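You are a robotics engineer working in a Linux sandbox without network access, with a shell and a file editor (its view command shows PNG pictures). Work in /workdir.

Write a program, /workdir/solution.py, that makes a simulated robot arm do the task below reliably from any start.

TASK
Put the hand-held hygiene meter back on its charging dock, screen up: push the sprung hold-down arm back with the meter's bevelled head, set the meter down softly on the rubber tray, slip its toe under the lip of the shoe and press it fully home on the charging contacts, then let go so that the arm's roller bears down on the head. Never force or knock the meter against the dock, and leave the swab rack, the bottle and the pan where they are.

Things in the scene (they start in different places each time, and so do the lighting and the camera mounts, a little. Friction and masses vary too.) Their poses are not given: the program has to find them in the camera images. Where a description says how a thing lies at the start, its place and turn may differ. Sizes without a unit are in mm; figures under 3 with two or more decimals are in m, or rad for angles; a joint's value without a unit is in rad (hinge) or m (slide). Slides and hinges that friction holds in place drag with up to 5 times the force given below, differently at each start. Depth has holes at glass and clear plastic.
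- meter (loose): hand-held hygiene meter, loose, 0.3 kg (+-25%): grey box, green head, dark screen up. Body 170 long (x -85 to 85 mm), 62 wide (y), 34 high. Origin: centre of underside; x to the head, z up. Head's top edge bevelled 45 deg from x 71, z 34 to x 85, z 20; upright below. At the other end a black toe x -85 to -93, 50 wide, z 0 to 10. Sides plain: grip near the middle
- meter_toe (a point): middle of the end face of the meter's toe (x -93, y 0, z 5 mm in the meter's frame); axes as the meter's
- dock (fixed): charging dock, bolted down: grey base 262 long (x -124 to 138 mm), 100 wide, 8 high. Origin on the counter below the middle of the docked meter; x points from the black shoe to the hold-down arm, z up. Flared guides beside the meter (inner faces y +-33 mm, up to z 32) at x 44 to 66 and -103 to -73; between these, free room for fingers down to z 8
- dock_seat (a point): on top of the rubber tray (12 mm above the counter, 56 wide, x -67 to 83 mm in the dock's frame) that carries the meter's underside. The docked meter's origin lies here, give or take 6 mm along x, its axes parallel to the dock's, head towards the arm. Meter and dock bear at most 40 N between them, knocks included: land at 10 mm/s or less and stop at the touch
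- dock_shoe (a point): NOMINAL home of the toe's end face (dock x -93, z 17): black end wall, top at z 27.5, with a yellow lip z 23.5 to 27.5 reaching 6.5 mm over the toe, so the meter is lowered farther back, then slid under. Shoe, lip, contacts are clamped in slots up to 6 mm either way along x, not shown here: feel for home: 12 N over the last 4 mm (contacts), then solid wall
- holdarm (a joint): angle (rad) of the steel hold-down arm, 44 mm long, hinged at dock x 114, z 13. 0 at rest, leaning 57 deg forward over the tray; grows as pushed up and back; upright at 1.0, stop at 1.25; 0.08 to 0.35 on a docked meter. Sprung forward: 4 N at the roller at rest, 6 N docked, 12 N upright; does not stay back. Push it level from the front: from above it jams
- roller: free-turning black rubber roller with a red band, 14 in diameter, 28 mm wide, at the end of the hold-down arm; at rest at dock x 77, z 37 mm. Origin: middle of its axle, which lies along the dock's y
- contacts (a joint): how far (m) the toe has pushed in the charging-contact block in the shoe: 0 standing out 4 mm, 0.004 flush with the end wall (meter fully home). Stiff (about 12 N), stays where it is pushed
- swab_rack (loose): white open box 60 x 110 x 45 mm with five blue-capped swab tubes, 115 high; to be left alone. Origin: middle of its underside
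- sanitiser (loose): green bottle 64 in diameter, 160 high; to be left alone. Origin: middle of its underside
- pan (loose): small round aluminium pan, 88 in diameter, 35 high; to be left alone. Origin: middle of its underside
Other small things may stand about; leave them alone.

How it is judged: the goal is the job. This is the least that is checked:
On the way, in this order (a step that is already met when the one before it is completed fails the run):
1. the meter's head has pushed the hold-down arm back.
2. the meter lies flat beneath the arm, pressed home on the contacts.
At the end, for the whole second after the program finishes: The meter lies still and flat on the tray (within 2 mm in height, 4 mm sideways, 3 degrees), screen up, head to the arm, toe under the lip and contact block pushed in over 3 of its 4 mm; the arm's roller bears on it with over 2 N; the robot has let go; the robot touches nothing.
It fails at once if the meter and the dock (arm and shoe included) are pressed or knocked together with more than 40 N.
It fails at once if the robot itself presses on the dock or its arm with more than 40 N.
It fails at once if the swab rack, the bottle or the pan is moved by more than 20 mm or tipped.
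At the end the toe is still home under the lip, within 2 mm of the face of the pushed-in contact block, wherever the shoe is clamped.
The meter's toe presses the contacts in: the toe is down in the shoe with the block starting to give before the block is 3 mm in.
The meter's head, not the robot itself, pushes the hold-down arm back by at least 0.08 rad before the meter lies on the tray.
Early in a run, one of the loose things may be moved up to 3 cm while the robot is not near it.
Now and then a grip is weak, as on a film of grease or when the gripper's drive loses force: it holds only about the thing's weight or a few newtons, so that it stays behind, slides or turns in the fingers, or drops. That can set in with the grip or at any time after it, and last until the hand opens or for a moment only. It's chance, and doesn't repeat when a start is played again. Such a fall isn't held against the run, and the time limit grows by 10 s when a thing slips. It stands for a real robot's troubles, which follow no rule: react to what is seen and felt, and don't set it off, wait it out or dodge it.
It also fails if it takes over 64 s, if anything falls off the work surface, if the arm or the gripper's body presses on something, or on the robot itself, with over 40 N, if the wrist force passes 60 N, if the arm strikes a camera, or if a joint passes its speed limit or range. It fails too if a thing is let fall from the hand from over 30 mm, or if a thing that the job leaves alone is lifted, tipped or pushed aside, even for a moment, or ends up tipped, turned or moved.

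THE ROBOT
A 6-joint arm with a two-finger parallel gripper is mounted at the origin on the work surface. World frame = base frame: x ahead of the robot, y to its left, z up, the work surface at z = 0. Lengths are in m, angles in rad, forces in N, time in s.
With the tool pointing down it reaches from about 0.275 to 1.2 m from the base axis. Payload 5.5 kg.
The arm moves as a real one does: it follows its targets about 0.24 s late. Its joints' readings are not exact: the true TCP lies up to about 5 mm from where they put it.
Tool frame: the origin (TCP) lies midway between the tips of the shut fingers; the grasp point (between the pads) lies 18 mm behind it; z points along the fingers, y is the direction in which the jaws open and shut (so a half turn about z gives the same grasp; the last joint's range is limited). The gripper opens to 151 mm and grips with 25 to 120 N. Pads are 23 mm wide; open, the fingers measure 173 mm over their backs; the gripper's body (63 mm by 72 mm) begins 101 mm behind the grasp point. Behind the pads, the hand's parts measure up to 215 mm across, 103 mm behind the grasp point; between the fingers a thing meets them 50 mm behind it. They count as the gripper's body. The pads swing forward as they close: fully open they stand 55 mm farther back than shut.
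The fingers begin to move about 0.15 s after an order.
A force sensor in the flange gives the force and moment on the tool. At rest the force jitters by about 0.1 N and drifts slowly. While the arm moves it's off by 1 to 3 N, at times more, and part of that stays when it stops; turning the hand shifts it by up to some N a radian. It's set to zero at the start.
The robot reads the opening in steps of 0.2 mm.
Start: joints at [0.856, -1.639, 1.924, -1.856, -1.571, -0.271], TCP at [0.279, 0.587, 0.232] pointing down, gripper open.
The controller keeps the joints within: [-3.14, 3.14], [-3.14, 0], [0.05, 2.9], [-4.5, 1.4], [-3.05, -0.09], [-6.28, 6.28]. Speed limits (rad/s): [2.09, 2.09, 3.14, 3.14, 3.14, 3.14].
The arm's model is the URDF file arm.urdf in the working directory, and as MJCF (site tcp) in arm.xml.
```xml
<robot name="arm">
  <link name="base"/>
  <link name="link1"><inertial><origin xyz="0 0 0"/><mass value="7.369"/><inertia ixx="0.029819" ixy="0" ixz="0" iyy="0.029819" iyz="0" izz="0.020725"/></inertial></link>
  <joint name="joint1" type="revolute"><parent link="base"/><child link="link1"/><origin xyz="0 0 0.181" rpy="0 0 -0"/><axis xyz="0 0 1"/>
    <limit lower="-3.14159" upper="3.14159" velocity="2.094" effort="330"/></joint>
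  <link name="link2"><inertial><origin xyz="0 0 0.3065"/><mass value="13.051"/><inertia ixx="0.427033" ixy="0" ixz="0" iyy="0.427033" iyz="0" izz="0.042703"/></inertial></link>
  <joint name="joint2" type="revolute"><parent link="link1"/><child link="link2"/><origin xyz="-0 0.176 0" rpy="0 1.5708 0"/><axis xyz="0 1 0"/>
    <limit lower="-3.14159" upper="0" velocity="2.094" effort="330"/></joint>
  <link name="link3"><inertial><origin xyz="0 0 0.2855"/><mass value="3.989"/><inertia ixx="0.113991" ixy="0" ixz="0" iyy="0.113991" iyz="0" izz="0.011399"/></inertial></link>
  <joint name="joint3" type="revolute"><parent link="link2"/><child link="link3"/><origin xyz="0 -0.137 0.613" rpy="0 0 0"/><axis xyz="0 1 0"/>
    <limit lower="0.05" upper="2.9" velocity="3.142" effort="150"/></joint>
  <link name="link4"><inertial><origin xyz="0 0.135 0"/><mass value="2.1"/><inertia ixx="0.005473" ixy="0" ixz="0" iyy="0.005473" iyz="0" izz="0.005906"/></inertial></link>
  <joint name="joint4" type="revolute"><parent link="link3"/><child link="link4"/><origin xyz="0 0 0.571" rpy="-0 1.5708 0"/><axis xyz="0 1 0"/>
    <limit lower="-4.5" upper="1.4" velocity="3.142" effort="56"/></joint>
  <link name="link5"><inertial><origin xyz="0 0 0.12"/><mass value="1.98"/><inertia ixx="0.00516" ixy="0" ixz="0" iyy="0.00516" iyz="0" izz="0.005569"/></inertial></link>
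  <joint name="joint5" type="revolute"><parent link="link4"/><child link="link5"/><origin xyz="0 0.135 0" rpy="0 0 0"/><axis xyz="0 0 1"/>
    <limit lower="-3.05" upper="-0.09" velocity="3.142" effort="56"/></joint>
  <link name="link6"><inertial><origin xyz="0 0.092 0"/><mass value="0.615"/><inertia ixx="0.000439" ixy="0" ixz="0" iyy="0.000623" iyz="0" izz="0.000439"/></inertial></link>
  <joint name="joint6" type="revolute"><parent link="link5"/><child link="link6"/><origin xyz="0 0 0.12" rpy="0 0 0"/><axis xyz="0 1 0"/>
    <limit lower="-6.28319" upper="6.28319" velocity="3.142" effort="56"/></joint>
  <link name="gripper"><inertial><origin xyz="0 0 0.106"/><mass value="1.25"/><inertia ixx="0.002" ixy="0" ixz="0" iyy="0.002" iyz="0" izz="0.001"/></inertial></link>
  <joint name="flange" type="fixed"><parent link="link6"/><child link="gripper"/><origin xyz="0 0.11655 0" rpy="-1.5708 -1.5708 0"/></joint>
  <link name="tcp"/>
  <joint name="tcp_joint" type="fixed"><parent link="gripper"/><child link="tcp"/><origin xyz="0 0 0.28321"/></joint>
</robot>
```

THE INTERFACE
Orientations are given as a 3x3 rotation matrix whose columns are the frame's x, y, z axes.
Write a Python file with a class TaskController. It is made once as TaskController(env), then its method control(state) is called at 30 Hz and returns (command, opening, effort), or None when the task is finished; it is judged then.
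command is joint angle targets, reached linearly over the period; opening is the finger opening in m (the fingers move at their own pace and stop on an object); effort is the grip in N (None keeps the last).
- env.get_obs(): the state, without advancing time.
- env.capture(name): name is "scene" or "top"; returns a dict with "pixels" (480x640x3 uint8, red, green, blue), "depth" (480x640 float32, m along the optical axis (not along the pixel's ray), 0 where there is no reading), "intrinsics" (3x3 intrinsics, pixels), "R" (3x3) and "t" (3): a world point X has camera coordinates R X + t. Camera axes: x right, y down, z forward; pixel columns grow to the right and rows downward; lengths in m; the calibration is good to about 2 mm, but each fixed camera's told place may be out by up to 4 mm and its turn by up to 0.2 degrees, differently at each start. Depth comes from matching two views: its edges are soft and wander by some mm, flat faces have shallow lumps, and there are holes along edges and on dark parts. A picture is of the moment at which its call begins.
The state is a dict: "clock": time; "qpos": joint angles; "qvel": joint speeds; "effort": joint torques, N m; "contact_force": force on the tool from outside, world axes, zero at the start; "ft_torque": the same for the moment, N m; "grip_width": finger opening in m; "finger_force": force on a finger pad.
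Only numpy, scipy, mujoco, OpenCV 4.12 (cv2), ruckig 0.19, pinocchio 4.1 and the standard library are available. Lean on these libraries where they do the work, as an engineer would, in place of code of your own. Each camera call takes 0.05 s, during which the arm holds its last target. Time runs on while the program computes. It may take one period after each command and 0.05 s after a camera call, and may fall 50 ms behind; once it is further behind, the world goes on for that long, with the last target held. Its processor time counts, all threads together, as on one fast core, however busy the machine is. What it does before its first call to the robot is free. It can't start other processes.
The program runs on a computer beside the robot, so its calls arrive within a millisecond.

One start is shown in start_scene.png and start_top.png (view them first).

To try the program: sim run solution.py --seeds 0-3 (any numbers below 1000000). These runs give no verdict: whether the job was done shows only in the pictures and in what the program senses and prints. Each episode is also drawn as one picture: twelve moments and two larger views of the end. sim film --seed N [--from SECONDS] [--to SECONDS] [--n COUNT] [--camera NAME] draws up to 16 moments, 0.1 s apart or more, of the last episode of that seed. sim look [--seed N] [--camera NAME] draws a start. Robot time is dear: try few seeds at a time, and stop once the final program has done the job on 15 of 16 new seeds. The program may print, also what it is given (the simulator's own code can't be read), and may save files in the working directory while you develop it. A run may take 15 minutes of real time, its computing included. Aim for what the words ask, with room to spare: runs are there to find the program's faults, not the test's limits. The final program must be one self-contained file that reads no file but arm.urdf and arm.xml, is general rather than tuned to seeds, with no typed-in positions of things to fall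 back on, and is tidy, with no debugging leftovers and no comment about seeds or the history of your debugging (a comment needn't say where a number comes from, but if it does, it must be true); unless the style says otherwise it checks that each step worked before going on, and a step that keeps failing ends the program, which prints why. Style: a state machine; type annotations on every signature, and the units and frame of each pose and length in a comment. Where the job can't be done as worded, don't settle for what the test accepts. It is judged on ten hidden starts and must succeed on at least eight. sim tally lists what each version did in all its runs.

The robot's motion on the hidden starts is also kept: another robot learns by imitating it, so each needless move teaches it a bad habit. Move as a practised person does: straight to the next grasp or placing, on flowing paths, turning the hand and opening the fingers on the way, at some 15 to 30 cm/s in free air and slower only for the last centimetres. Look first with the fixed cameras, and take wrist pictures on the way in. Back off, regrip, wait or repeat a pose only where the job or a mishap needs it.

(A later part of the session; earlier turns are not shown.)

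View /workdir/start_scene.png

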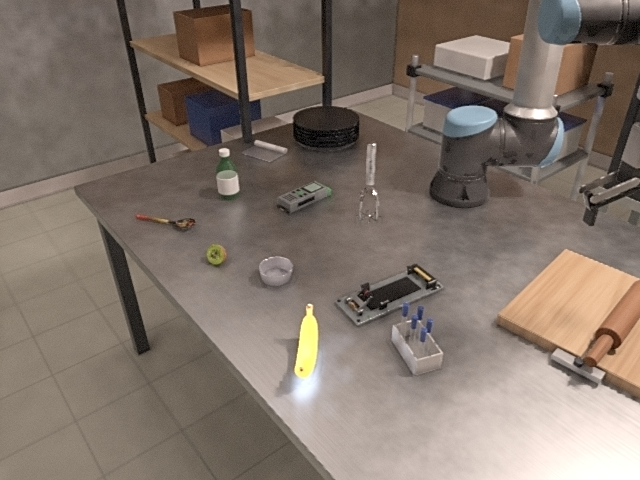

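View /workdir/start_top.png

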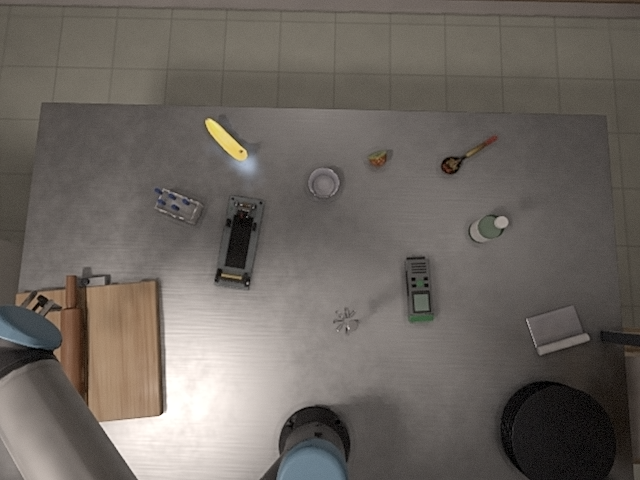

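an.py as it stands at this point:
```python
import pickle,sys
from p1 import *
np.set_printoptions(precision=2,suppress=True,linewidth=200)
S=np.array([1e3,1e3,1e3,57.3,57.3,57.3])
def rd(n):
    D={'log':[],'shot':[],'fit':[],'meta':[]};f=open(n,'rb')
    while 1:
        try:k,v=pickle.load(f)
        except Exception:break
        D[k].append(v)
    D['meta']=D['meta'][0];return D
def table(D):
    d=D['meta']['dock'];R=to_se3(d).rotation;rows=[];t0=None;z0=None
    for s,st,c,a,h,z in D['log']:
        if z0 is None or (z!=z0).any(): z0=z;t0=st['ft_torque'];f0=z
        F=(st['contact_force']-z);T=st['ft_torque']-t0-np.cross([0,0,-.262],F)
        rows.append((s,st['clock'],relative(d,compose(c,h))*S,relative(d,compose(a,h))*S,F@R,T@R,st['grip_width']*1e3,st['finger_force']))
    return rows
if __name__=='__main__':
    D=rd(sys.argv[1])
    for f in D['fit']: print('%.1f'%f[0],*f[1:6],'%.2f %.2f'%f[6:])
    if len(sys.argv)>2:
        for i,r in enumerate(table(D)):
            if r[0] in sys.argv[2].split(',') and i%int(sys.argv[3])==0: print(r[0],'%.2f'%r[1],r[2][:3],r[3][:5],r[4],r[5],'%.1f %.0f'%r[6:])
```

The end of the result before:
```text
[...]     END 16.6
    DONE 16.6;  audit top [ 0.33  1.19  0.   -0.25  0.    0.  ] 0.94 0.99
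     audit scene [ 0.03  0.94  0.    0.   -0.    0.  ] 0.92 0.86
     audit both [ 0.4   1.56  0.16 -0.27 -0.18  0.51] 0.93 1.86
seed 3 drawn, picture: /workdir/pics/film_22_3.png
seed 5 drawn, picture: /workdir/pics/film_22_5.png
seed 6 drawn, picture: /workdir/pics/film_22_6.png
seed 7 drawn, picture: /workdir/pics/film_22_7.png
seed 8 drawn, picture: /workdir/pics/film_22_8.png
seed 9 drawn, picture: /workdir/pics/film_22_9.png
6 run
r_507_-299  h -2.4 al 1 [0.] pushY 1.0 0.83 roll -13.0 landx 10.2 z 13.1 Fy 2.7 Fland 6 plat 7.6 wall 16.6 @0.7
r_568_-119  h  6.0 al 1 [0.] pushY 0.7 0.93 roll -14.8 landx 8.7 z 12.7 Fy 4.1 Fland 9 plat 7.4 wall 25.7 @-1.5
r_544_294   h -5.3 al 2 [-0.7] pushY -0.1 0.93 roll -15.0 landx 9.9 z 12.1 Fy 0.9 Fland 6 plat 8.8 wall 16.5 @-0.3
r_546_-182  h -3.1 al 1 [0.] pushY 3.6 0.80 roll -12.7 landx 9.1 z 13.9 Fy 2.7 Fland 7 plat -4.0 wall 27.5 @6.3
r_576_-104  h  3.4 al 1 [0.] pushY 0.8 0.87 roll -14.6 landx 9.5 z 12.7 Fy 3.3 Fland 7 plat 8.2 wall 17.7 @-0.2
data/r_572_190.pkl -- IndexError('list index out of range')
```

```bash
cd /workdir; python3 an.py data/r_572_190.pkl | head -32; python3 an.py data/r_546_-182.pkl GRASP,CARRY,PRESS,LOWER 3 | awk '!/^CARRY/ || $2<5.2' | head -110; python3 an.py data/r_568_-119.pkl PRESS 3 | grep ^PRESS
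cat > crop.py <<'E'
from an import *
D=rd(sys.argv[1]);M=D['meta'];row=[]
for s in D['shot'][int(sys.argv[2]):int(sys.argv[3])]:
    v=View(s[3],M['shifts'][s[2]]);P=s[4][:3].copy() if s[1]!='SURVEY' else M['meter'][:3].copy();P[2]=.05;c=v.project(P[None])[0][:,0].round()
    im=cv2.resize(cv2.getRectSubPix(np.ascontiguousarray(v.pixels[...,::-1]),(120,100),(c[1]+.5,c[0]+.5)),None,fx=4,fy=4,interpolation=2);cv2.putText(im,'%.1f %s'%s[:2],(5,20),0,.6,(0,255,255));row.append(im)
while len(row)%4: row.append(row[0]*0)
cv2.imwrite(sys.argv[4],np.vstack([np.hstack(row[i:i+4]) for i in range(0,len(row),4)]))
E
python3 crop.py data/r_572_190.pkl 0 4 pics/a.png;python3 crop.py data/r_546_-182.pkl 0 8 pics/b.png
```

View /workdir/pics/a.png

View /workdir/pics/b.png

```text
4.3 REACH 1 (0, 1, 3) [ -97.68 -378.78    0.    -34.66    0.      0.  ] [ -95.38 -369.3     0.    -35.12    0.      0.  ] 0.18 0.91
4.3 REACH 1 (0, 1, 3) [ -80.48 -378.52    0.    -34.66    0.      0.  ] [ -80.97 -380.07    0.    -35.9     0.      0.  ] 0.65 0.96
4.3 REACH 1 (0, 1, 3) [ -80.55 -380.32    0.    -40.66    0.      0.  ] [ -81.05 -380.15    0.    -36.1     0.      0.  ] 0.65 0.95
4.3 REACH 1 (0, 1, 3) [ -82.52 -380.23    0.    -28.66    0.      0.  ] [ -81.  -380.1    0.   -35.7    0.     0. ] 0.64 0.96
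4.3 REACH 1 (0, 1, 3) [ -65.52 -366.22    0.    -58.66    0.      0.  ] [ -65.01 -367.62    0.    -68.66    0.      0.  ] 0.40 0.95
4.3 REACH 1 (0, 1, 3) [ -97.68 -378.78    0.    -34.66    0.      0.  ] [ -97.68 -378.78    0.    -34.66    0.      0.  ] 0.00 0.00
4.3 REACH 1 (0, 1, 3) [-205.31 -390.47    0.    -58.66    0.      0.  ] [-205.31 -390.47    0.    -58.66    0.      0.  ] 0.00 0.00
4.3 REACH 1 (0, 1, 3) [-203.5  -401.66    0.    -52.66    0.      0.  ] [-203.5  -401.66    0.    -52.66    0.      0.  ] 0.00 0.00
4.3 REACH 1 (0, 1, 3) [-200.53 -412.59    0.    -46.66    0.      0.  ] [-200.53 -412.59    0.    -46.66    0.      0.  ] 0.00 0.00
4.3 REACH 1 (0, 1, 3) [-196.43 -423.16    0.    -40.66    0.      0.  ] [-196.43 -423.16    0.    -40.66    0.      0.  ] 0.00 0.00
4.6 RELOCATE 1 (0, 1, 3) [ -98.13 -378.68    0.    -34.55    0.      0.  ] [ -94.95 -368.71    0.    -32.76    0.      0.  ] -0.00 0.88
4.6 RELOCATE 1 (0, 1, 3) [ -80.93 -378.38    0.    -34.55    0.      0.  ] [ -80.19 -379.83    0.    -33.92    0.      0.  ] 0.42 0.91
4.6 RELOCATE 1 (0, 1, 3) [ -62.59 -363.97    0.    -58.55    0.      0.  ] [ -62.21 -366.07    0.    -66.38    0.      0.  ] 0.28 0.92
4.6 RELOCATE 1 (0, 1, 3) [ -77.54 -378.5     0.    -28.55    0.      0.  ] [ -80.19 -379.85    0.    -33.88    0.      0.  ] 0.42 0.91
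4.6 RELOCATE 1 (0, 1, 3) [ -80.99 -380.18    0.    -40.55    0.      0.  ] [ -80.16 -379.81    0.    -33.98    0.      0.  ] 0.42 0.91
4.6 RELOCATE 1 (0, 1, 3) [ -98.13 -378.68    0.    -34.55    0.      0.  ] [ -98.13 -378.68    0.    -34.55    0.      0.  ] 0.00 0.00
4.6 RELOCATE 1 (0, 1, 3) [-205.74 -390.57    0.    -58.55    0.      0.  ] [-205.74 -390.57    0.    -58.55    0.      0.  ] 0.00 0.00
4.6 RELOCATE 1 (0, 1, 3) [-203.9  -401.75    0.    -52.55    0.      0.  ] [-203.9  -401.75    0.    -52.55    0.      0.  ] 0.00 0.00
4.6 RELOCATE 1 (0, 1, 3) [-200.91 -412.68    0.    -46.55    0.      0.  ] [-200.91 -412.68    0.    -46.55    0.      0.  ] 0.00 0.00
4.6 RELOCATE 1 (0, 1, 3) [-196.8  -423.24    0.    -40.55    0.      0.  ] [-196.8  -423.24    0.    -40.55    0.      0.  ] 0.00 0.00
7.1 RELOCATE 1 (0, 1, 3) [ -81.26 -378.06    0.    -37.16    0.      0.  ] [ -82.08 -379.35    0.    -34.62    0.      0.  ] 0.96 0.98
7.1 RELOCATE 1 (0, 1, 3) [ -84.7  -381.88    0.    -29.16    0.      0.  ] [ -82.09 -379.36    0.    -34.61    0.      0.  ] 0.96 0.98
7.1 RELOCATE 1 (0, 1, 3) [ -26.12 -416.6     0.    146.85   -0.      0.  ] [ -27.37 -417.36    0.    145.17   -0.      0.  ] 0.62 1.00
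7.1 RELOCATE 1 (0, 1, 3) [ -31.3  -419.96    0.    138.85   -0.      0.  ] [ -28.01 -418.21    0.    143.73   -0.      0.  ] 0.62 1.00
7.1 RELOCATE 1 (0, 1) [ -82.08 -379.35    0.    -34.62    0.      0.  ] [ -80.73 -379.63    0.    -34.62    0.      0.  ] 0.73 0.89
7.1 RELOCATE 2 (0, 1, 2, 3, 4, 5) [ -81.55 -379.17    0.55  -34.62   -0.76    0.63] [ -80.73 -378.71   -0.92  -34.41   -0.47    2.65] 0.85 1.89
9.1 REACH 1 (0, 1, 3) [ -80.73 -378.71   -0.92  -34.41   -0.47    2.65] [ -80.76 -379.79   -0.92  -34.84   -0.47    2.65] 0.70 0.97
9.1 REACH 1 (0, 1, 3) [ -80.21 -381.49   -0.92  -34.41    0.      0.  ] [ -81.79 -380.8    -0.92  -35.2     0.      0.  ] 0.66 0.96
9.1 REACH 1 (0, 1, 3) [ -80.5  -381.53   -0.92  -40.41    0.      0.  ] [ -81.81 -380.83   -0.92  -35.34    0.      0.  ] 0.67 0.96
9.1 REACH 1 (0, 1, 3) [ -83.44 -379.52   -0.92  -28.41    0.      0.  ] [ -81.81 -380.84   -0.92  -35.19    0.      0.  ] 0.66 0.96
9.1 REACH 1 (0, 1, 3) [ -66.44 -367.57   -0.92  -58.41    0.      0.  ] [ -65.64 -368.     -0.92  -67.53    0.      0.  ] 0.41 0.98
9.1 REACH 1 (0, 1, 3) [ -80.73 -378.71   -0.92  -34.41   -0.47    2.65] [ -80.73 -378.71   -0.92  -34.41   -0.47    2.65] 0.00 0.00
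2.6 REACH 1 (0, 1, 3) [-103.65  525.01    0.     82.08   -0.      0.  ] [-102.29  527.02    0.     81.95   -0.      0.  ] 0.96 0.97
5.0 CARRY 1 (0, 1) [-103.28  521.12   47.47   80.78    0.06    0.  ] [-104.09  521.08   47.47   80.78    0.06    0.  ] 0.93 0.62
5.0 CARRY 1 (0, 1) [-104.09  521.08   47.47   80.78    0.06    0.  ] [-104.06  521.1    47.47   80.78    0.06    0.  ] 0.92 0.61
5.0 CARRY 1 (0, 1, 4) [-104.06  521.1    47.47   80.78    0.06    0.  ] [-104.46  520.36   47.47   80.78    0.82    0.  ] 0.93 0.61
7.4 ALIGN 1 (0, 1) [-28.27   4.98  59.74   0.35   0.03   0.01] [-28.7    3.94  59.74   0.35   0.03   0.01] 0.82 0.64
7.4 ALIGN 1 (0, 1) [-28.7    3.94  59.74   0.35   0.03   0.01] [-28.43   4.09  59.74   0.35   0.03   0.01] 0.80 0.63
7.4 ALIGN 1 (0, 1, 4) [-28.43   4.09  59.74   0.35   0.03   0.01] [-28.29   4.35  59.74   0.35  -0.34   0.01] 0.82 0.63
9.8 PUSH 1 (0, 1) [ 5.11  3.32 31.82 -0.01  0.19  0.03] [ 4.39  3.72 31.82 -0.01  0.19  0.03] 0.76 0.53
9.8 PUSH 1 (0, 1) [ 4.39  3.72 31.82 -0.01  0.19  0.03] [ 4.62  3.61 31.82 -0.01  0.19  0.03] 0.74 0.54
9.8 PUSH 1 (0, 1, 4) [ 4.62  3.61 31.82 -0.01  0.19  0.03] [ 3.41  2.29 31.82 -0.01  1.87  0.03] 0.78 0.54
23.1 VERIFY 1 (0, 1) [-5.14 -0.   12.    0.    0.    0.  ] [-3.75 -1.12 12.    0.    0.    0.  ] 0.89 0.93
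23.1 VERIFY 1 (0, 1, 4) [-3.75 -1.12 12.    0.    0.    0.  ] [-3.72 -1.07 12.    0.   -0.07  0.  ] 0.89 0.92
GRASP 3.78 [-103.65  525.01    4.  ] [-103.72  524.99    6.03   82.08    0.01] [-1.1  -0.71 -0.8 ] [ 0.17 -0.28  0.02] 108.0 0
GRASP 3.88 [-103.65  525.01    4.  ] [-103.69  524.99    4.96   82.08    0.01] [-0.9  -0.31 -0.38] [ 0.07 -0.21  0.01] 108.0 0
GRASP 3.98 [-103.65  525.01    4.  ] [-103.67  525.      4.45   82.08    0.  ] [-0.6  -0.35 -0.68] [ 0.1  -0.15  0.01] 96.3 0
GRASP 4.08 [-103.65  525.01    4.  ] [-103.66  525.      4.2    82.08    0.  ] [-0.73 -0.01 -0.73] [ 0.01 -0.18  0.  ] 80.4 0
GRASP 4.18 [-103.65  525.01    4.  ] [-103.6   525.      4.11   82.08    0.  ] [ 4.14 -2.06  2.24] [ 0.2   0.08 -0.01] 64.3 0
GRASP 4.28 [-103.65  525.01    4.  ] [-102.78  525.52    4.97   82.08   -0.07] [-0.7  -1.55 13.39] [0.09 0.53 0.02] 58.9 106
CARRY 4.38 [-103.74  524.38   -0.61] [-102.85  524.89   -0.     82.08    0.  ] [ 1.14 -0.69  8.7 ] [0.12 0.07 0.05] 58.9 106
CARRY 4.48 [-103.74  524.38    4.5 ] [-102.85  524.89    0.01   82.08    0.  ] [1.22 0.31 7.8 ] [0.19 0.03 0.03] 58.9 106
CARRY 4.58 [-103.74  524.38   18.1 ] [-103.62  524.44    0.46   82.08    0.06] [-0.64  0.   -4.01] [-0.01 -0.12 -0.01] 58.7 107
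CARRY 4.68 [-103.74  524.38   36.2 ] [-104.23  524.08    4.66   82.08    0.11] [ 0.67  0.46 -4.71] [-0.12  0.19 -0.01] 58.7 107
CARRY 4.78 [-104.35  523.01   51.68] [-104.15  524.13   14.48   82.08    0.11] [-0.13 -0.01 -3.9 ] [ 0.   -0.03 -0.01] 58.7 107
CARRY 4.88 [-104.39  514.93   59.04] [-103.96  524.05   27.86   82.03    0.1 ] [ 0.04 -0.05 -2.97] [ 0.09 -0.01 -0.01] 58.7 107
CARRY 4.98 [-102.5   498.08   60.03] [-103.93  522.02   40.85   81.59    0.07] [ 0.04  1.56 -1.2 ] [-0.19  0.03 -0.  ] 58.7 107
CARRY 5.13 [-98.84 473.3   60.03] [-103.11  509.98   52.97   79.15    0.06] [-0.26 -0.66 -2.2 ] [ 0.13 -0.06 -0.01] 58.7 107
LOWER 9.88 [ 8.36 -2.11 32.4 ] [ 5.77 -1.78 31.79 -0.01  0.19] [-6.77 -1.87 -4.17] [-0.28  1.29 -0.15] 58.7 108
LOWER 9.98 [ 8.36 -2.11 31.5 ] [ 6.2  -1.78 31.66 -0.01  0.19] [-6.62 -1.77 -4.45] [-0.33  1.32 -0.15] 58.7 108
LOWER 10.08 [ 8.36 -2.11 30.6 ] [ 6.41 -1.78 31.24 -0.01  0.19] [-6.29 -1.5  -4.51] [-0.43  1.38 -0.15] 58.7 108
LOWER 10.18 [ 8.36 -2.11 29.7 ] [ 6.52 -1.78 30.59 -0.01  0.19] [-7.09 -1.86 -4.88] [-0.34  1.13 -0.16] 58.7 108
LOWER 10.28 [ 8.36 -2.11 28.8 ] [ 6.57 -1.78 29.83 -0.01  0.19] [-6.48 -1.43 -4.72] [-0.45  1.25 -0.16] 58.7 108
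LOWER 10.38 [ 8.36 -2.11 27.9 ] [ 6.61 -1.78 29.   -0.01  0.19] [-6.59 -2.1  -4.58] [-0.26  1.18 -0.16] 58.7 108
LOWER 10.48 [ 8.36 -2.11 27.  ] [ 6.64 -1.79 28.14 -0.01  0.19] [-6.53 -1.41 -4.36] [-0.42  1.14 -0.13] 58.7 108
LOWER 10.58 [ 8.36 -2.11 26.1 ] [ 6.66 -1.79 27.27 -0.01  0.19] [-6.47 -1.18 -4.36] [-0.48  1.11 -0.15] 58.7 108
LOWER 10.68 [ 8.36 -2.11 25.2 ] [ 6.68 -1.79 26.39 -0.01  0.18] [-6.43 -1.43 -3.88] [-0.4   1.08 -0.14] 58.7 108
LOWER 10.78 [ 8.36 -2.11 24.3 ] [ 6.7  -1.79 25.5  -0.01  0.18] [-6.27 -1.89 -4.06] [-0.27  1.08 -0.14] 58.7 108
LOWER 10.88 [ 8.36 -2.11 23.4 ] [ 6.72 -1.8  24.62 -0.01  0.18] [-6.19 -1.52 -3.62] [-0.35  1.07 -0.14] 58.7 108
LOWER 10.98 [ 8.36 -2.11 22.5 ] [ 6.74 -1.79 23.73 -0.01  0.18] [-5.63 -0.97 -3.7 ] [-0.49  1.15 -0.13] 58.7 108
LOWER 11.08 [ 8.36 -2.11 21.6 ] [ 6.76 -1.8  22.84 -0.01  0.17] [-5.55 -1.01 -4.21] [-0.47  1.14 -0.13] 58.7 108
LOWER 11.18 [ 8.36 -2.11 20.7 ] [ 6.77 -1.8  21.96 -0.01  0.17] [-5.74 -1.85 -3.66] [-0.25  1.05 -0.13] 58.7 108
LOWER 11.28 [ 8.36 -2.11 19.8 ] [ 6.8  -1.8  21.07 -0.01  0.17] [-5.05 -1.59 -3.96] [-0.3   1.19 -0.13] 58.7 108
LOWER 11.38 [ 8.36 -2.11 18.9 ] [ 6.81 -1.81 20.18 -0.01  0.17] [-4.6  -1.97 -3.9 ] [-0.21  1.25 -0.13] 58.7 108
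LOWER 11.48 [ 8.36 -2.11 18.  ] [ 6.83 -1.81 19.3  -0.01  0.17] [-4.48 -1.95 -3.54] [-0.21  1.25 -0.14] 58.7 108
LOWER 11.58 [ 8.36 -2.11 17.1 ] [ 6.84 -1.81 18.41 -0.01  0.16] [-4.25 -2.14 -3.9 ] [-0.16  1.28 -0.13] 58.7 108
LOWER 11.68 [ 8.36 -2.11 16.38] [ 6.86 -1.81 17.52 -0.01  0.16] [-4.48 -2.09 -3.31] [-0.15  1.17 -0.13] 58.7 108
LOWER 11.78 [ 8.36 -2.11 16.03] [ 6.87 -1.81 16.66 -0.01  0.16] [-4.37 -1.78 -3.84] [-0.23  1.18 -0.12] 58.7 108
LOWER 11.88 [ 8.36 -2.11 15.68] [ 6.9  -1.83 15.99 -0.01  0.16] [-6.45 -1.17 -0.9 ] [-0.27  0.93 -0.08] 58.7 108
PRESS 11.98 [ 7.56 -2.11 16.63] [ 7.03 -1.88 15.63 -0.01  0.14] [-7.18 -1.04  2.02] [-0.1   1.05 -0.06] 58.7 109
PRESS 12.08 [ 6.76 -2.11 16.64] [ 6.99 -1.95 15.68 -0.01  0.12] [-4.63 -1.16  0.39] [-0.12  0.82 -0.08] 58.7 109
PRESS 12.18 [ 5.96 -2.11 16.64] [ 6.77 -1.94 15.84 -0.01  0.1 ] [-2.23 -1.45 -1.97] [-0.12  0.79 -0.1 ] 58.7 109
PRESS 12.28 [ 5.16 -2.11 16.63] [ 6.13 -1.93 15.88 -0.01  0.1 ] [-1.94 -1.25 -2.21] [-0.19  0.88 -0.12] 58.7 109
PRESS 12.38 [ 4.36 -2.11 16.62] [ 5.41 -1.93 15.91 -0.01  0.1 ] [-2.88 -1.15 -1.69] [-0.22  0.64 -0.11] 58.7 109
PRESS 12.48 [ 3.66 -2.11 16.61] [ 4.66 -1.92 15.93 -0.01  0.1 ] [-2.94 -1.16 -1.96] [-0.2   0.61 -0.11] 58.7 109
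PRESS 12.58 [ 3.16 -2.11 16.59] [ 4.17 -1.92 16.03 -0.    0.07] [ 2.96 -1.1  -6.2 ] [-0.13 -0.14 -0.03] 58.7 109
PRESS 12.68 [ 2.66 -2.11 16.56] [ 4.03 -1.94 16.27 -0.    0.01] [ 7.31  0.83 -6.31] [-0.24 -0.56 -0.06] 58.5 109
PRESS 12.78 [ 2.16 -2.11 16.53] [ 3.91 -1.95 16.5  -0.   -0.04] [10.63  1.71 -6.54] [-0.14 -1.09 -0.08] 58.5 109
PRESS 12.88 [ 1.66 -2.11 16.5 ] [ 3.8  -1.97 16.71  0.   -0.08] [13.75  2.23 -6.74] [ 0.02 -1.56 -0.09] 58.5 109
PRESS 12.98 [ 1.16 -2.11 16.46] [ 3.69 -1.99 16.9   0.   -0.13] [16.71  3.06 -7.55] [ 0.11 -2.01 -0.11] 58.5 109
PRESS 13.08 [ 0.66 -2.11 16.42] [ 3.59 -2.01 17.09  0.   -0.17] [19.56  3.66 -7.46] [ 0.23 -2.47 -0.13] 58.5 109
PRESS 13.18 [ 0.16 -2.08 16.38] [ 3.49 -2.02 17.27  0.01 -0.22] [22.33  4.13 -7.52] [ 0.38 -2.88 -0.14] 58.5 109
PRESS 13.28 [ 2.84 -2.07 16.43] [ 3.39 -2.04 17.46  0.01 -0.26] [25.65  4.86 -8.03] [ 0.45 -3.19 -0.17] 58.5 109
PRESS 13.38 [ 3.82 -2.08 16.64] [ 3.52 -1.96 17.43  0.01 -0.25] [21.13  4.5  -7.  ] [ 0.51 -2.72 -0.17] 58.5 109
PRESS 13.48 [ 4.8  -2.09 16.85] [ 3.71 -1.93 17.11  0.01 -0.17] [15.22  3.06 -6.34] [ 0.37 -1.94 -0.12] 58.5 109
PRESS 13.58 [ 5.78 -2.09 17.06] [ 3.93 -1.93 16.8   0.01 -0.08] [ 9.65  1.19 -5.67] [ 0.09 -0.93 -0.01] 58.5 109
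PRESS 13.68 [ 6.76 -2.1  17.27] [ 4.14 -1.92 16.54  0.    0.  ] [ 3.37 -0.27 -5.29] [-0.13 -0.22  0.06] 58.5 109
PRESS 13.78 [ 7.36 -2.1  17.43] [ 4.37 -1.89 16.33 -0.    1.09] [-2.21 -1.25 -4.23] [-0.22  0.62  0.  ] 58.5 110
PRESS 13.88 [ 7.36 -2.1  18.31] [ 4.72 -1.82 16.21 -0.01  1.14] [-5.15 -1.27 -2.64] [-0.29  1.   -0.1 ] 58.5 110
PRESS 13.98 [ 7.36 -2.1  19.31] [ 5.26 -1.81 16.48 -0.01  1.11] [-4.53 -1.08 -4.17] [-0.33  1.05 -0.11] 58.5 110
PRESS 14.08 [ 7.37 -2.11 20.31] [ 5.59 -1.85 17.06 -0.01  0.98] [-4.16 -1.5  -5.2 ] [-0.37  1.05 -0.14] 58.5 110
PRESS 14.18 [ 7.37 -2.11 21.28] [ 5.74 -1.84 17.83 -0.01  0.78] [-4.59 -2.47 -4.62] [-0.18  1.02 -0.16] 58.5 110
PRESS 14.28 [ 7.36 -2.11 21.4 ] [ 5.8  -1.83 18.69 -0.01  0.55] [-5.21 -1.84 -4.88] [-0.37  0.94 -0.16] 58.5 110
PRESS 14.38 [ 7.36 -2.11 21.4 ] [ 5.81 -1.82 19.43 -0.01  0.38] [-4.81 -2.29 -5.4 ] [-0.26  1.1  -0.16] 58.5 110
PRESS 14.48 [ 7.36 -2.11 21.4 ] [ 5.81 -1.82 19.86 -0.01  0.27] [-5.05 -2.27 -5.56] [-0.27  1.08 -0.18] 58.5 110
PRESS 14.58 [ 7.36 -2.11 21.4 ] [ 5.81 -1.82 20.08 -0.01  0.22] [-4.92 -2.45 -5.21] [-0.22  1.12 -0.16] 58.5 110
LOWER 14.68 [ 7.36 -2.11 20.8 ] [ 5.81 -1.82 20.19 -0.01  0.19] [-5.05 -2.47 -5.81] [-0.22  1.1  -0.17] 58.5 110
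LOWER 14.78 [ 7.36 -2.11 19.9 ] [ 5.83 -1.83 20.14 -0.01  0.18] [-5.19 -2.61 -5.07] [-0.17  1.13 -0.17] 58.5 110
LOWER 14.88 [ 7.36 -2.11 19.  ] [ 5.84 -1.83 19.77 -0.01  0.17] [-5.19 -2.58 -4.31] [-0.14  1.2  -0.18] 58.5 110
LOWER 14.98 [ 7.36 -2.11 18.1 ] [ 5.85 -1.83 19.15 -0.01  0.17] [-4.86 -2.68 -4.49] [-0.12  1.26 -0.16] 58.5 110
LOWER 15.08 [ 7.36 -2.11 17.2 ] [ 5.85 -1.83 18.38 -0.01  0.16] [-4.99 -2.18 -3.71] [-0.23  1.18 -0.16] 58.5 110
LOWER 15.18 [ 7.36 -2.11 16.3 ] [ 5.87 -1.83 17.56 -0.01  0.16] [-5.14 -2.14 -4.09] [-0.23  1.11 -0.16] 58.5 109
LOWER 15.28 [ 7.36 -2.11 15.95] [ 5.88 -1.84 16.7  -0.01  0.16] [-4.98 -2.31 -3.59] [-0.18  1.12 -0.16] 58.5 109
LOWER 15.38 [ 7.36 -2.11 15.6 ] [ 5.89 -1.84 15.95 -0.01  0.16] [-5.02 -2.19 -3.37] [-0.22  1.08 -0.15] 58.5 109
LOWER 15.48 [ 7.36 -2.11 15.25] [ 5.9  -1.84 15.37 -0.01  0.16] [-4.73 -2.21 -3.52] [-0.21  1.13 -0.16] 58.5 109
LOWER 15.58 [ 7.36 -2.11 14.9 ] [ 5.91 -1.84 14.91 -0.01  0.16] [-5.64 -1.86 -3.28] [-0.28  0.95 -0.13] 58.5 110
PRESS 15.68 [ 6.83 -2.11 15.72] [ 5.99 -1.87 14.59 -0.01  0.15] [-6.61 -1.67 -0.06] [-0.15  0.96 -0.1 ] 58.5 110
PRESS 15.78 [ 6.03 -2.11 15.72] [ 5.99 -1.88 14.56 -0.01  0.14] [-5.21 -1.45 -0.67] [-0.11  0.84 -0.1 ] 58.5 110
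PRESS 15.88 [ 5.23 -2.11 15.71] [ 5.78 -1.88 14.73 -0.01  0.12] [-3.87 -1.36 -2.45] [-0.19  0.71 -0.12] 58.5 110
PRESS 15.98 [ 4.43 -2.11 15.7 ] [ 5.16 -1.87 14.78 -0.01  0.13] [-3.66 -1.69 -2.52] [-0.13  0.8  -0.13] 58.5 110
PRESS 16.08 [ 3.83 -2.11 15.69] [ 4.45 -1.86 14.82 -0.01  0.13] [-3.06 -2.01 -3.01] [-0.08  0.65 -0.1 ] 58.5 110
PRESS 16.18 [ 3.33 -2.11 15.67] [ 4.21 -1.88 15.04 -0.01  0.08] [ 2.63 -0.54 -5.18] [-0.15  0.05 -0.08] 58.5 110
PRESS 16.28 [ 2.83 -2.11 15.64] [ 4.05 -1.9  15.29 -0.    0.02] [ 6.21  0.48 -6.5 ] [-0.1  -0.45 -0.12] 58.5 109
PRESS 16.38 [ 2.33 -2.11 15.6 ] [ 3.92 -1.92 15.51 -0.   -0.02] [ 9.53  1.29 -6.42] [-0.03 -0.88 -0.14] 58.5 109
PRESS 16.48 [ 1.83 -2.11 15.57] [ 3.79 -1.94 15.71  0.   -0.07] [12.68  1.95 -6.9 ] [ 0.05 -1.27 -0.14] 58.5 109
PRESS 16.58 [ 1.33 -2.11 15.53] [ 3.67 -1.96 15.9   0.   -0.11] [14.75  2.3  -7.24] [ 0.22 -1.9  -0.15] 58.5 109
PRESS 16.68 [ 0.83 -2.11 15.5 ] [ 3.55 -1.98 16.08  0.   -0.15] [18.28  3.29 -7.79] [ 0.21 -2.14 -0.18] 58.5 109
PRESS 16.78 [ 0.33 -2.11 15.46] [ 3.44 -2.   16.26  0.01 -0.19] [21.09  3.76 -7.86] [ 0.36 -2.52 -0.19] 58.5 109
PRESS 16.88 [-0.17 -2.09 15.42] [ 3.32 -2.03 16.43  0.01 -0.24] [24.23  4.26 -8.52] [ 0.49 -2.84 -0.22] 58.5 109
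PRESS 16.98 [ 2.09 -2.06 15.4 ] [ 3.2  -2.05 16.61  0.01 -0.28] [26.77  4.51 -8.37] [ 0.66 -3.28 -0.23] 58.5 109
PRESS 17.08 [ 2.99 -2.07 15.6 ] [ 3.22 -2.01 16.69  0.01 -0.3 ] [25.04  4.86 -7.88] [ 0.62 -3.09 -0.24] 58.5 109
PRESS 17.18 [ 3.97 -2.08 15.83] [ 3.44 -1.95 16.43  0.01 -0.23] [19.6   4.31 -7.1 ] [ 0.44 -2.44 -0.21] 58.5 109
PRESS 17.28 [ 4.94 -2.08 16.05] [ 3.68 -1.92 16.12  0.01 -0.15] [14.26  2.2  -6.95] [ 0.46 -1.57 -0.18] 58.5 109
PRESS 17.38 [ 5.92 -2.09 16.28] [ 3.92 -1.89 15.85  0.   -0.07] [ 8.25  0.75 -6.47] [ 0.11 -0.89 -0.08] 58.5 110
PRESS 17.48 [ 6.89 -2.1  16.5 ] [ 4.18 -1.9  15.66  0.    0.02] [ 2.76 -0.67 -5.69] [-0.06 -0.06  0.03] 58.5 110
PRESS 17.58 [ 7.36 -2.11 16.64] [ 4.45 -1.87 15.48 -0.    1.09] [-2.72 -0.81 -4.05] [-0.3   0.76 -0.02] 58.5 110
PRESS 17.68 [ 7.36 -2.11 17.53] [ 4.79 -1.8  15.38 -0.01  1.15] [-4.49 -1.4  -4.01] [-0.26  1.18 -0.13] 58.5 110
PRESS 17.78 [ 7.36 -2.11 18.53] [ 5.31 -1.81 15.67 -0.01  1.11] [-4.84 -1.06 -4.6 ] [-0.34  1.04 -0.11] 58.5 110
PRESS 17.88 [ 7.37 -2.11 19.53] [ 5.62 -1.84 16.25 -0.01  0.98] [-4.7  -1.68 -4.76] [-0.33  1.02 -0.15] 58.5 110
PRESS 17.98 [ 7.37 -2.11 20.5 ] [ 5.75 -1.83 17.03 -0.01  0.78] [-4.69 -1.88 -4.7 ] [-0.31  1.09 -0.15] 58.5 110
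PRESS 18.08 [ 7.36 -2.11 20.61] [ 5.8  -1.82 17.89 -0.01  0.55] [-5.07 -1.85 -5.  ] [-0.35  1.08 -0.18] 58.5 110
PRESS 18.18 [ 7.36 -2.11 20.61] [ 5.8  -1.82 18.62 -0.01  0.38] [-4.76 -2.41 -5.07] [-0.22  1.22 -0.17] 58.5 110
PRESS 13.31 [16.73 -0.1  14.53] [14.81  0.83 12.5  -0.01  0.29] [-19.33   1.63   4.84] [0.35 2.52 0.09] 58.7 110
PRESS 13.41 [15.93 -0.1  14.54] [14.75  0.81 12.58 -0.01  0.28] [-13.5   -0.13  -3.4 ] [0.19 1.92 0.  ] 58.7 109
PRESS 13.51 [15.13 -0.1  14.52] [14.53  0.82 12.73 -0.01  0.25] [-9.79  0.09 -5.69] [ 0.05  1.72 -0.03] 58.7 109
PRESS 13.61 [14.43 -0.1  14.48] [14.02  0.82 12.82 -0.01  0.24] [-9.06  0.08 -7.45] [ 0.01  1.72 -0.04] 58.7 109
PRESS 13.71 [13.93 -0.1  14.45] [13.34  0.83 12.85 -0.01  0.24] [-8.42 -0.14 -7.25] [ 0.08  1.72 -0.03] 58.7 109
PRESS 13.81 [13.43 -0.1  14.41] [12.75  0.83 12.87 -0.01  0.23] [-8.15 -0.23 -7.11] [ 0.07  1.43 -0.  ] 58.7 109
PRESS 13.91 [12.93 -0.1  14.38] [12.32  0.8  12.95 -0.    0.22] [-6.71  0.55 -6.71] [-0.01  1.39  0.04] 58.7 109
PRESS 14.01 [12.43 -0.1  14.34] [11.95  0.77 13.03 -0.    0.2 ] [-6.06  0.79 -5.95] [0.06 1.21 0.05] 58.7 109
PRESS 14.11 [11.93 -0.1  14.31] [11.57  0.75 13.09  0.    0.18] [-5.5   1.41 -5.81] [0.   1.07 0.07] 58.7 109
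PRESS 14.21 [11.43 -0.1  14.29] [11.16  0.73 13.13  0.    0.17] [-5.25  1.26 -5.15] [0.11 0.97 0.09] 58.7 109
PRESS 14.31 [10.93 -0.1  14.26] [10.69  0.72 13.12  0.    0.17] [-4.85  1.51 -5.68] [0.06 1.05 0.09] 58.7 109
PRESS 14.41 [10.43 -0.1  14.23] [10.2   0.72 13.1   0.    0.17] [-4.64  1.04 -5.46] [0.18 1.08 0.1 ] 58.7 109
PRESS 14.51 [ 9.93 -0.1  14.21] [ 9.71  0.72 13.08  0.    0.16] [-4.86  1.66 -5.46] [0.03 1.02 0.1 ] 58.7 109
PRESS 14.61 [ 9.43 -0.1  14.18] [ 9.42  0.71 13.16  0.    0.14] [-2.21  2.2  -5.24] [0.14 0.61 0.08] 58.7 109
PRESS 14.71 [ 8.93 -0.1  14.15] [ 9.3   0.68 13.33  0.01  0.1 ] [ 0.27  2.96 -5.82] [0.25 0.04 0.07] 58.7 109
PRESS 14.81 [ 8.43 -0.1  14.12] [ 9.18  0.65 13.5   0.01  0.06] [ 3.33  3.22 -5.75] [ 0.47 -0.38  0.05] 58.7 109
PRESS 14.91 [ 7.93 -0.09 14.09] [ 9.07  0.63 13.67  0.01  0.01] [ 6.33  4.28 -5.98] [ 0.48 -0.8   0.03] 58.7 109
PRESS 15.01 [ 7.43 -0.04 14.06] [ 8.75  0.62 13.74  0.01 -0.  ] [ 6.41  3.93 -6.54] [ 0.64 -0.92  0.03] 58.7 109
PRESS 15.11 [ 6.93 -0.02 14.03] [ 8.27  0.63 13.73  0.01 -0.01] [ 6.83  4.24 -5.96] [ 0.53 -0.82  0.03] 58.7 109
PRESS 15.21 [ 6.43  0.01 14.  ] [ 7.79  0.63 13.71  0.01 -0.01] [ 6.69  4.04 -5.69] [ 0.56 -0.85  0.03] 58.7 109
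PRESS 15.31 [ 5.93  0.04 13.97] [ 7.31  0.64 13.7   0.01 -0.01] [ 6.88  3.96 -5.68] [ 0.54 -0.82  0.03] 58.7 109
PRESS 15.41 [ 5.43  0.06 13.95] [ 6.84  0.65 13.7   0.01 -0.01] [ 7.19  3.51 -5.19] [ 0.62 -0.75  0.02] 58.7 109
PRESS 15.51 [ 4.93  0.06 13.92] [ 6.35  0.65 13.68  0.01 -0.01] [ 7.7  3.5 -5.5] [ 0.6  -0.63  0.02] 58.7 109
PRESS 15.61 [ 4.43  0.06 13.89] [ 5.87  0.66 13.67  0.01 -0.02] [ 7.35  3.85 -5.17] [ 0.5  -0.74  0.03] 58.7 109
PRESS 15.71 [ 3.93  0.07 13.87] [ 5.39  0.66 13.66  0.01 -0.02] [ 8.17  3.32 -4.96] [ 0.65 -0.53  0.02] 58.7 109
PRESS 15.81 [ 3.43  0.08 13.84] [ 5.08  0.65 13.73  0.01 -0.04] [10.8   4.06 -4.57] [ 0.71 -0.89  0.02] 58.7 109
PRESS 15.91 [ 2.93  0.13 13.82] [ 4.97  0.63 13.9   0.02 -0.08] [14.22  4.92 -5.02] [ 0.79 -1.25  0.02] 58.7 109
PRESS 16.01 [ 2.43  0.22 13.79] [ 4.86  0.62 14.08  0.02 -0.13] [17.29  5.55 -5.11] [ 0.88 -1.7   0.01] 58.7 109
PRESS 16.11 [ 1.93  0.34 13.77] [ 4.75  0.61 14.26  0.02 -0.17] [19.61  5.75 -5.84] [ 1.01 -2.31  0.  ] 58.7 109
PRESS 16.21 [ 1.43  0.48 13.74] [ 4.64  0.62 14.45  0.03 -0.21] [22.81  5.87 -5.81] [ 1.09 -2.67 -0.01] 58.7 109
Traceback (most recent call last):
  File "/workdir/an.py", line 21, in <module>
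    for f in D['fit']: print('%.1f'%f[0],*f[1:6],'%.2f %.2f'%f[6:])
                       ~~~~~^^^^^^^^^^^^^^^^^^^^^^^^^^^^^^^^^^^^^^^
BrokenPipeError: [Errno 32] Broken pipe
```

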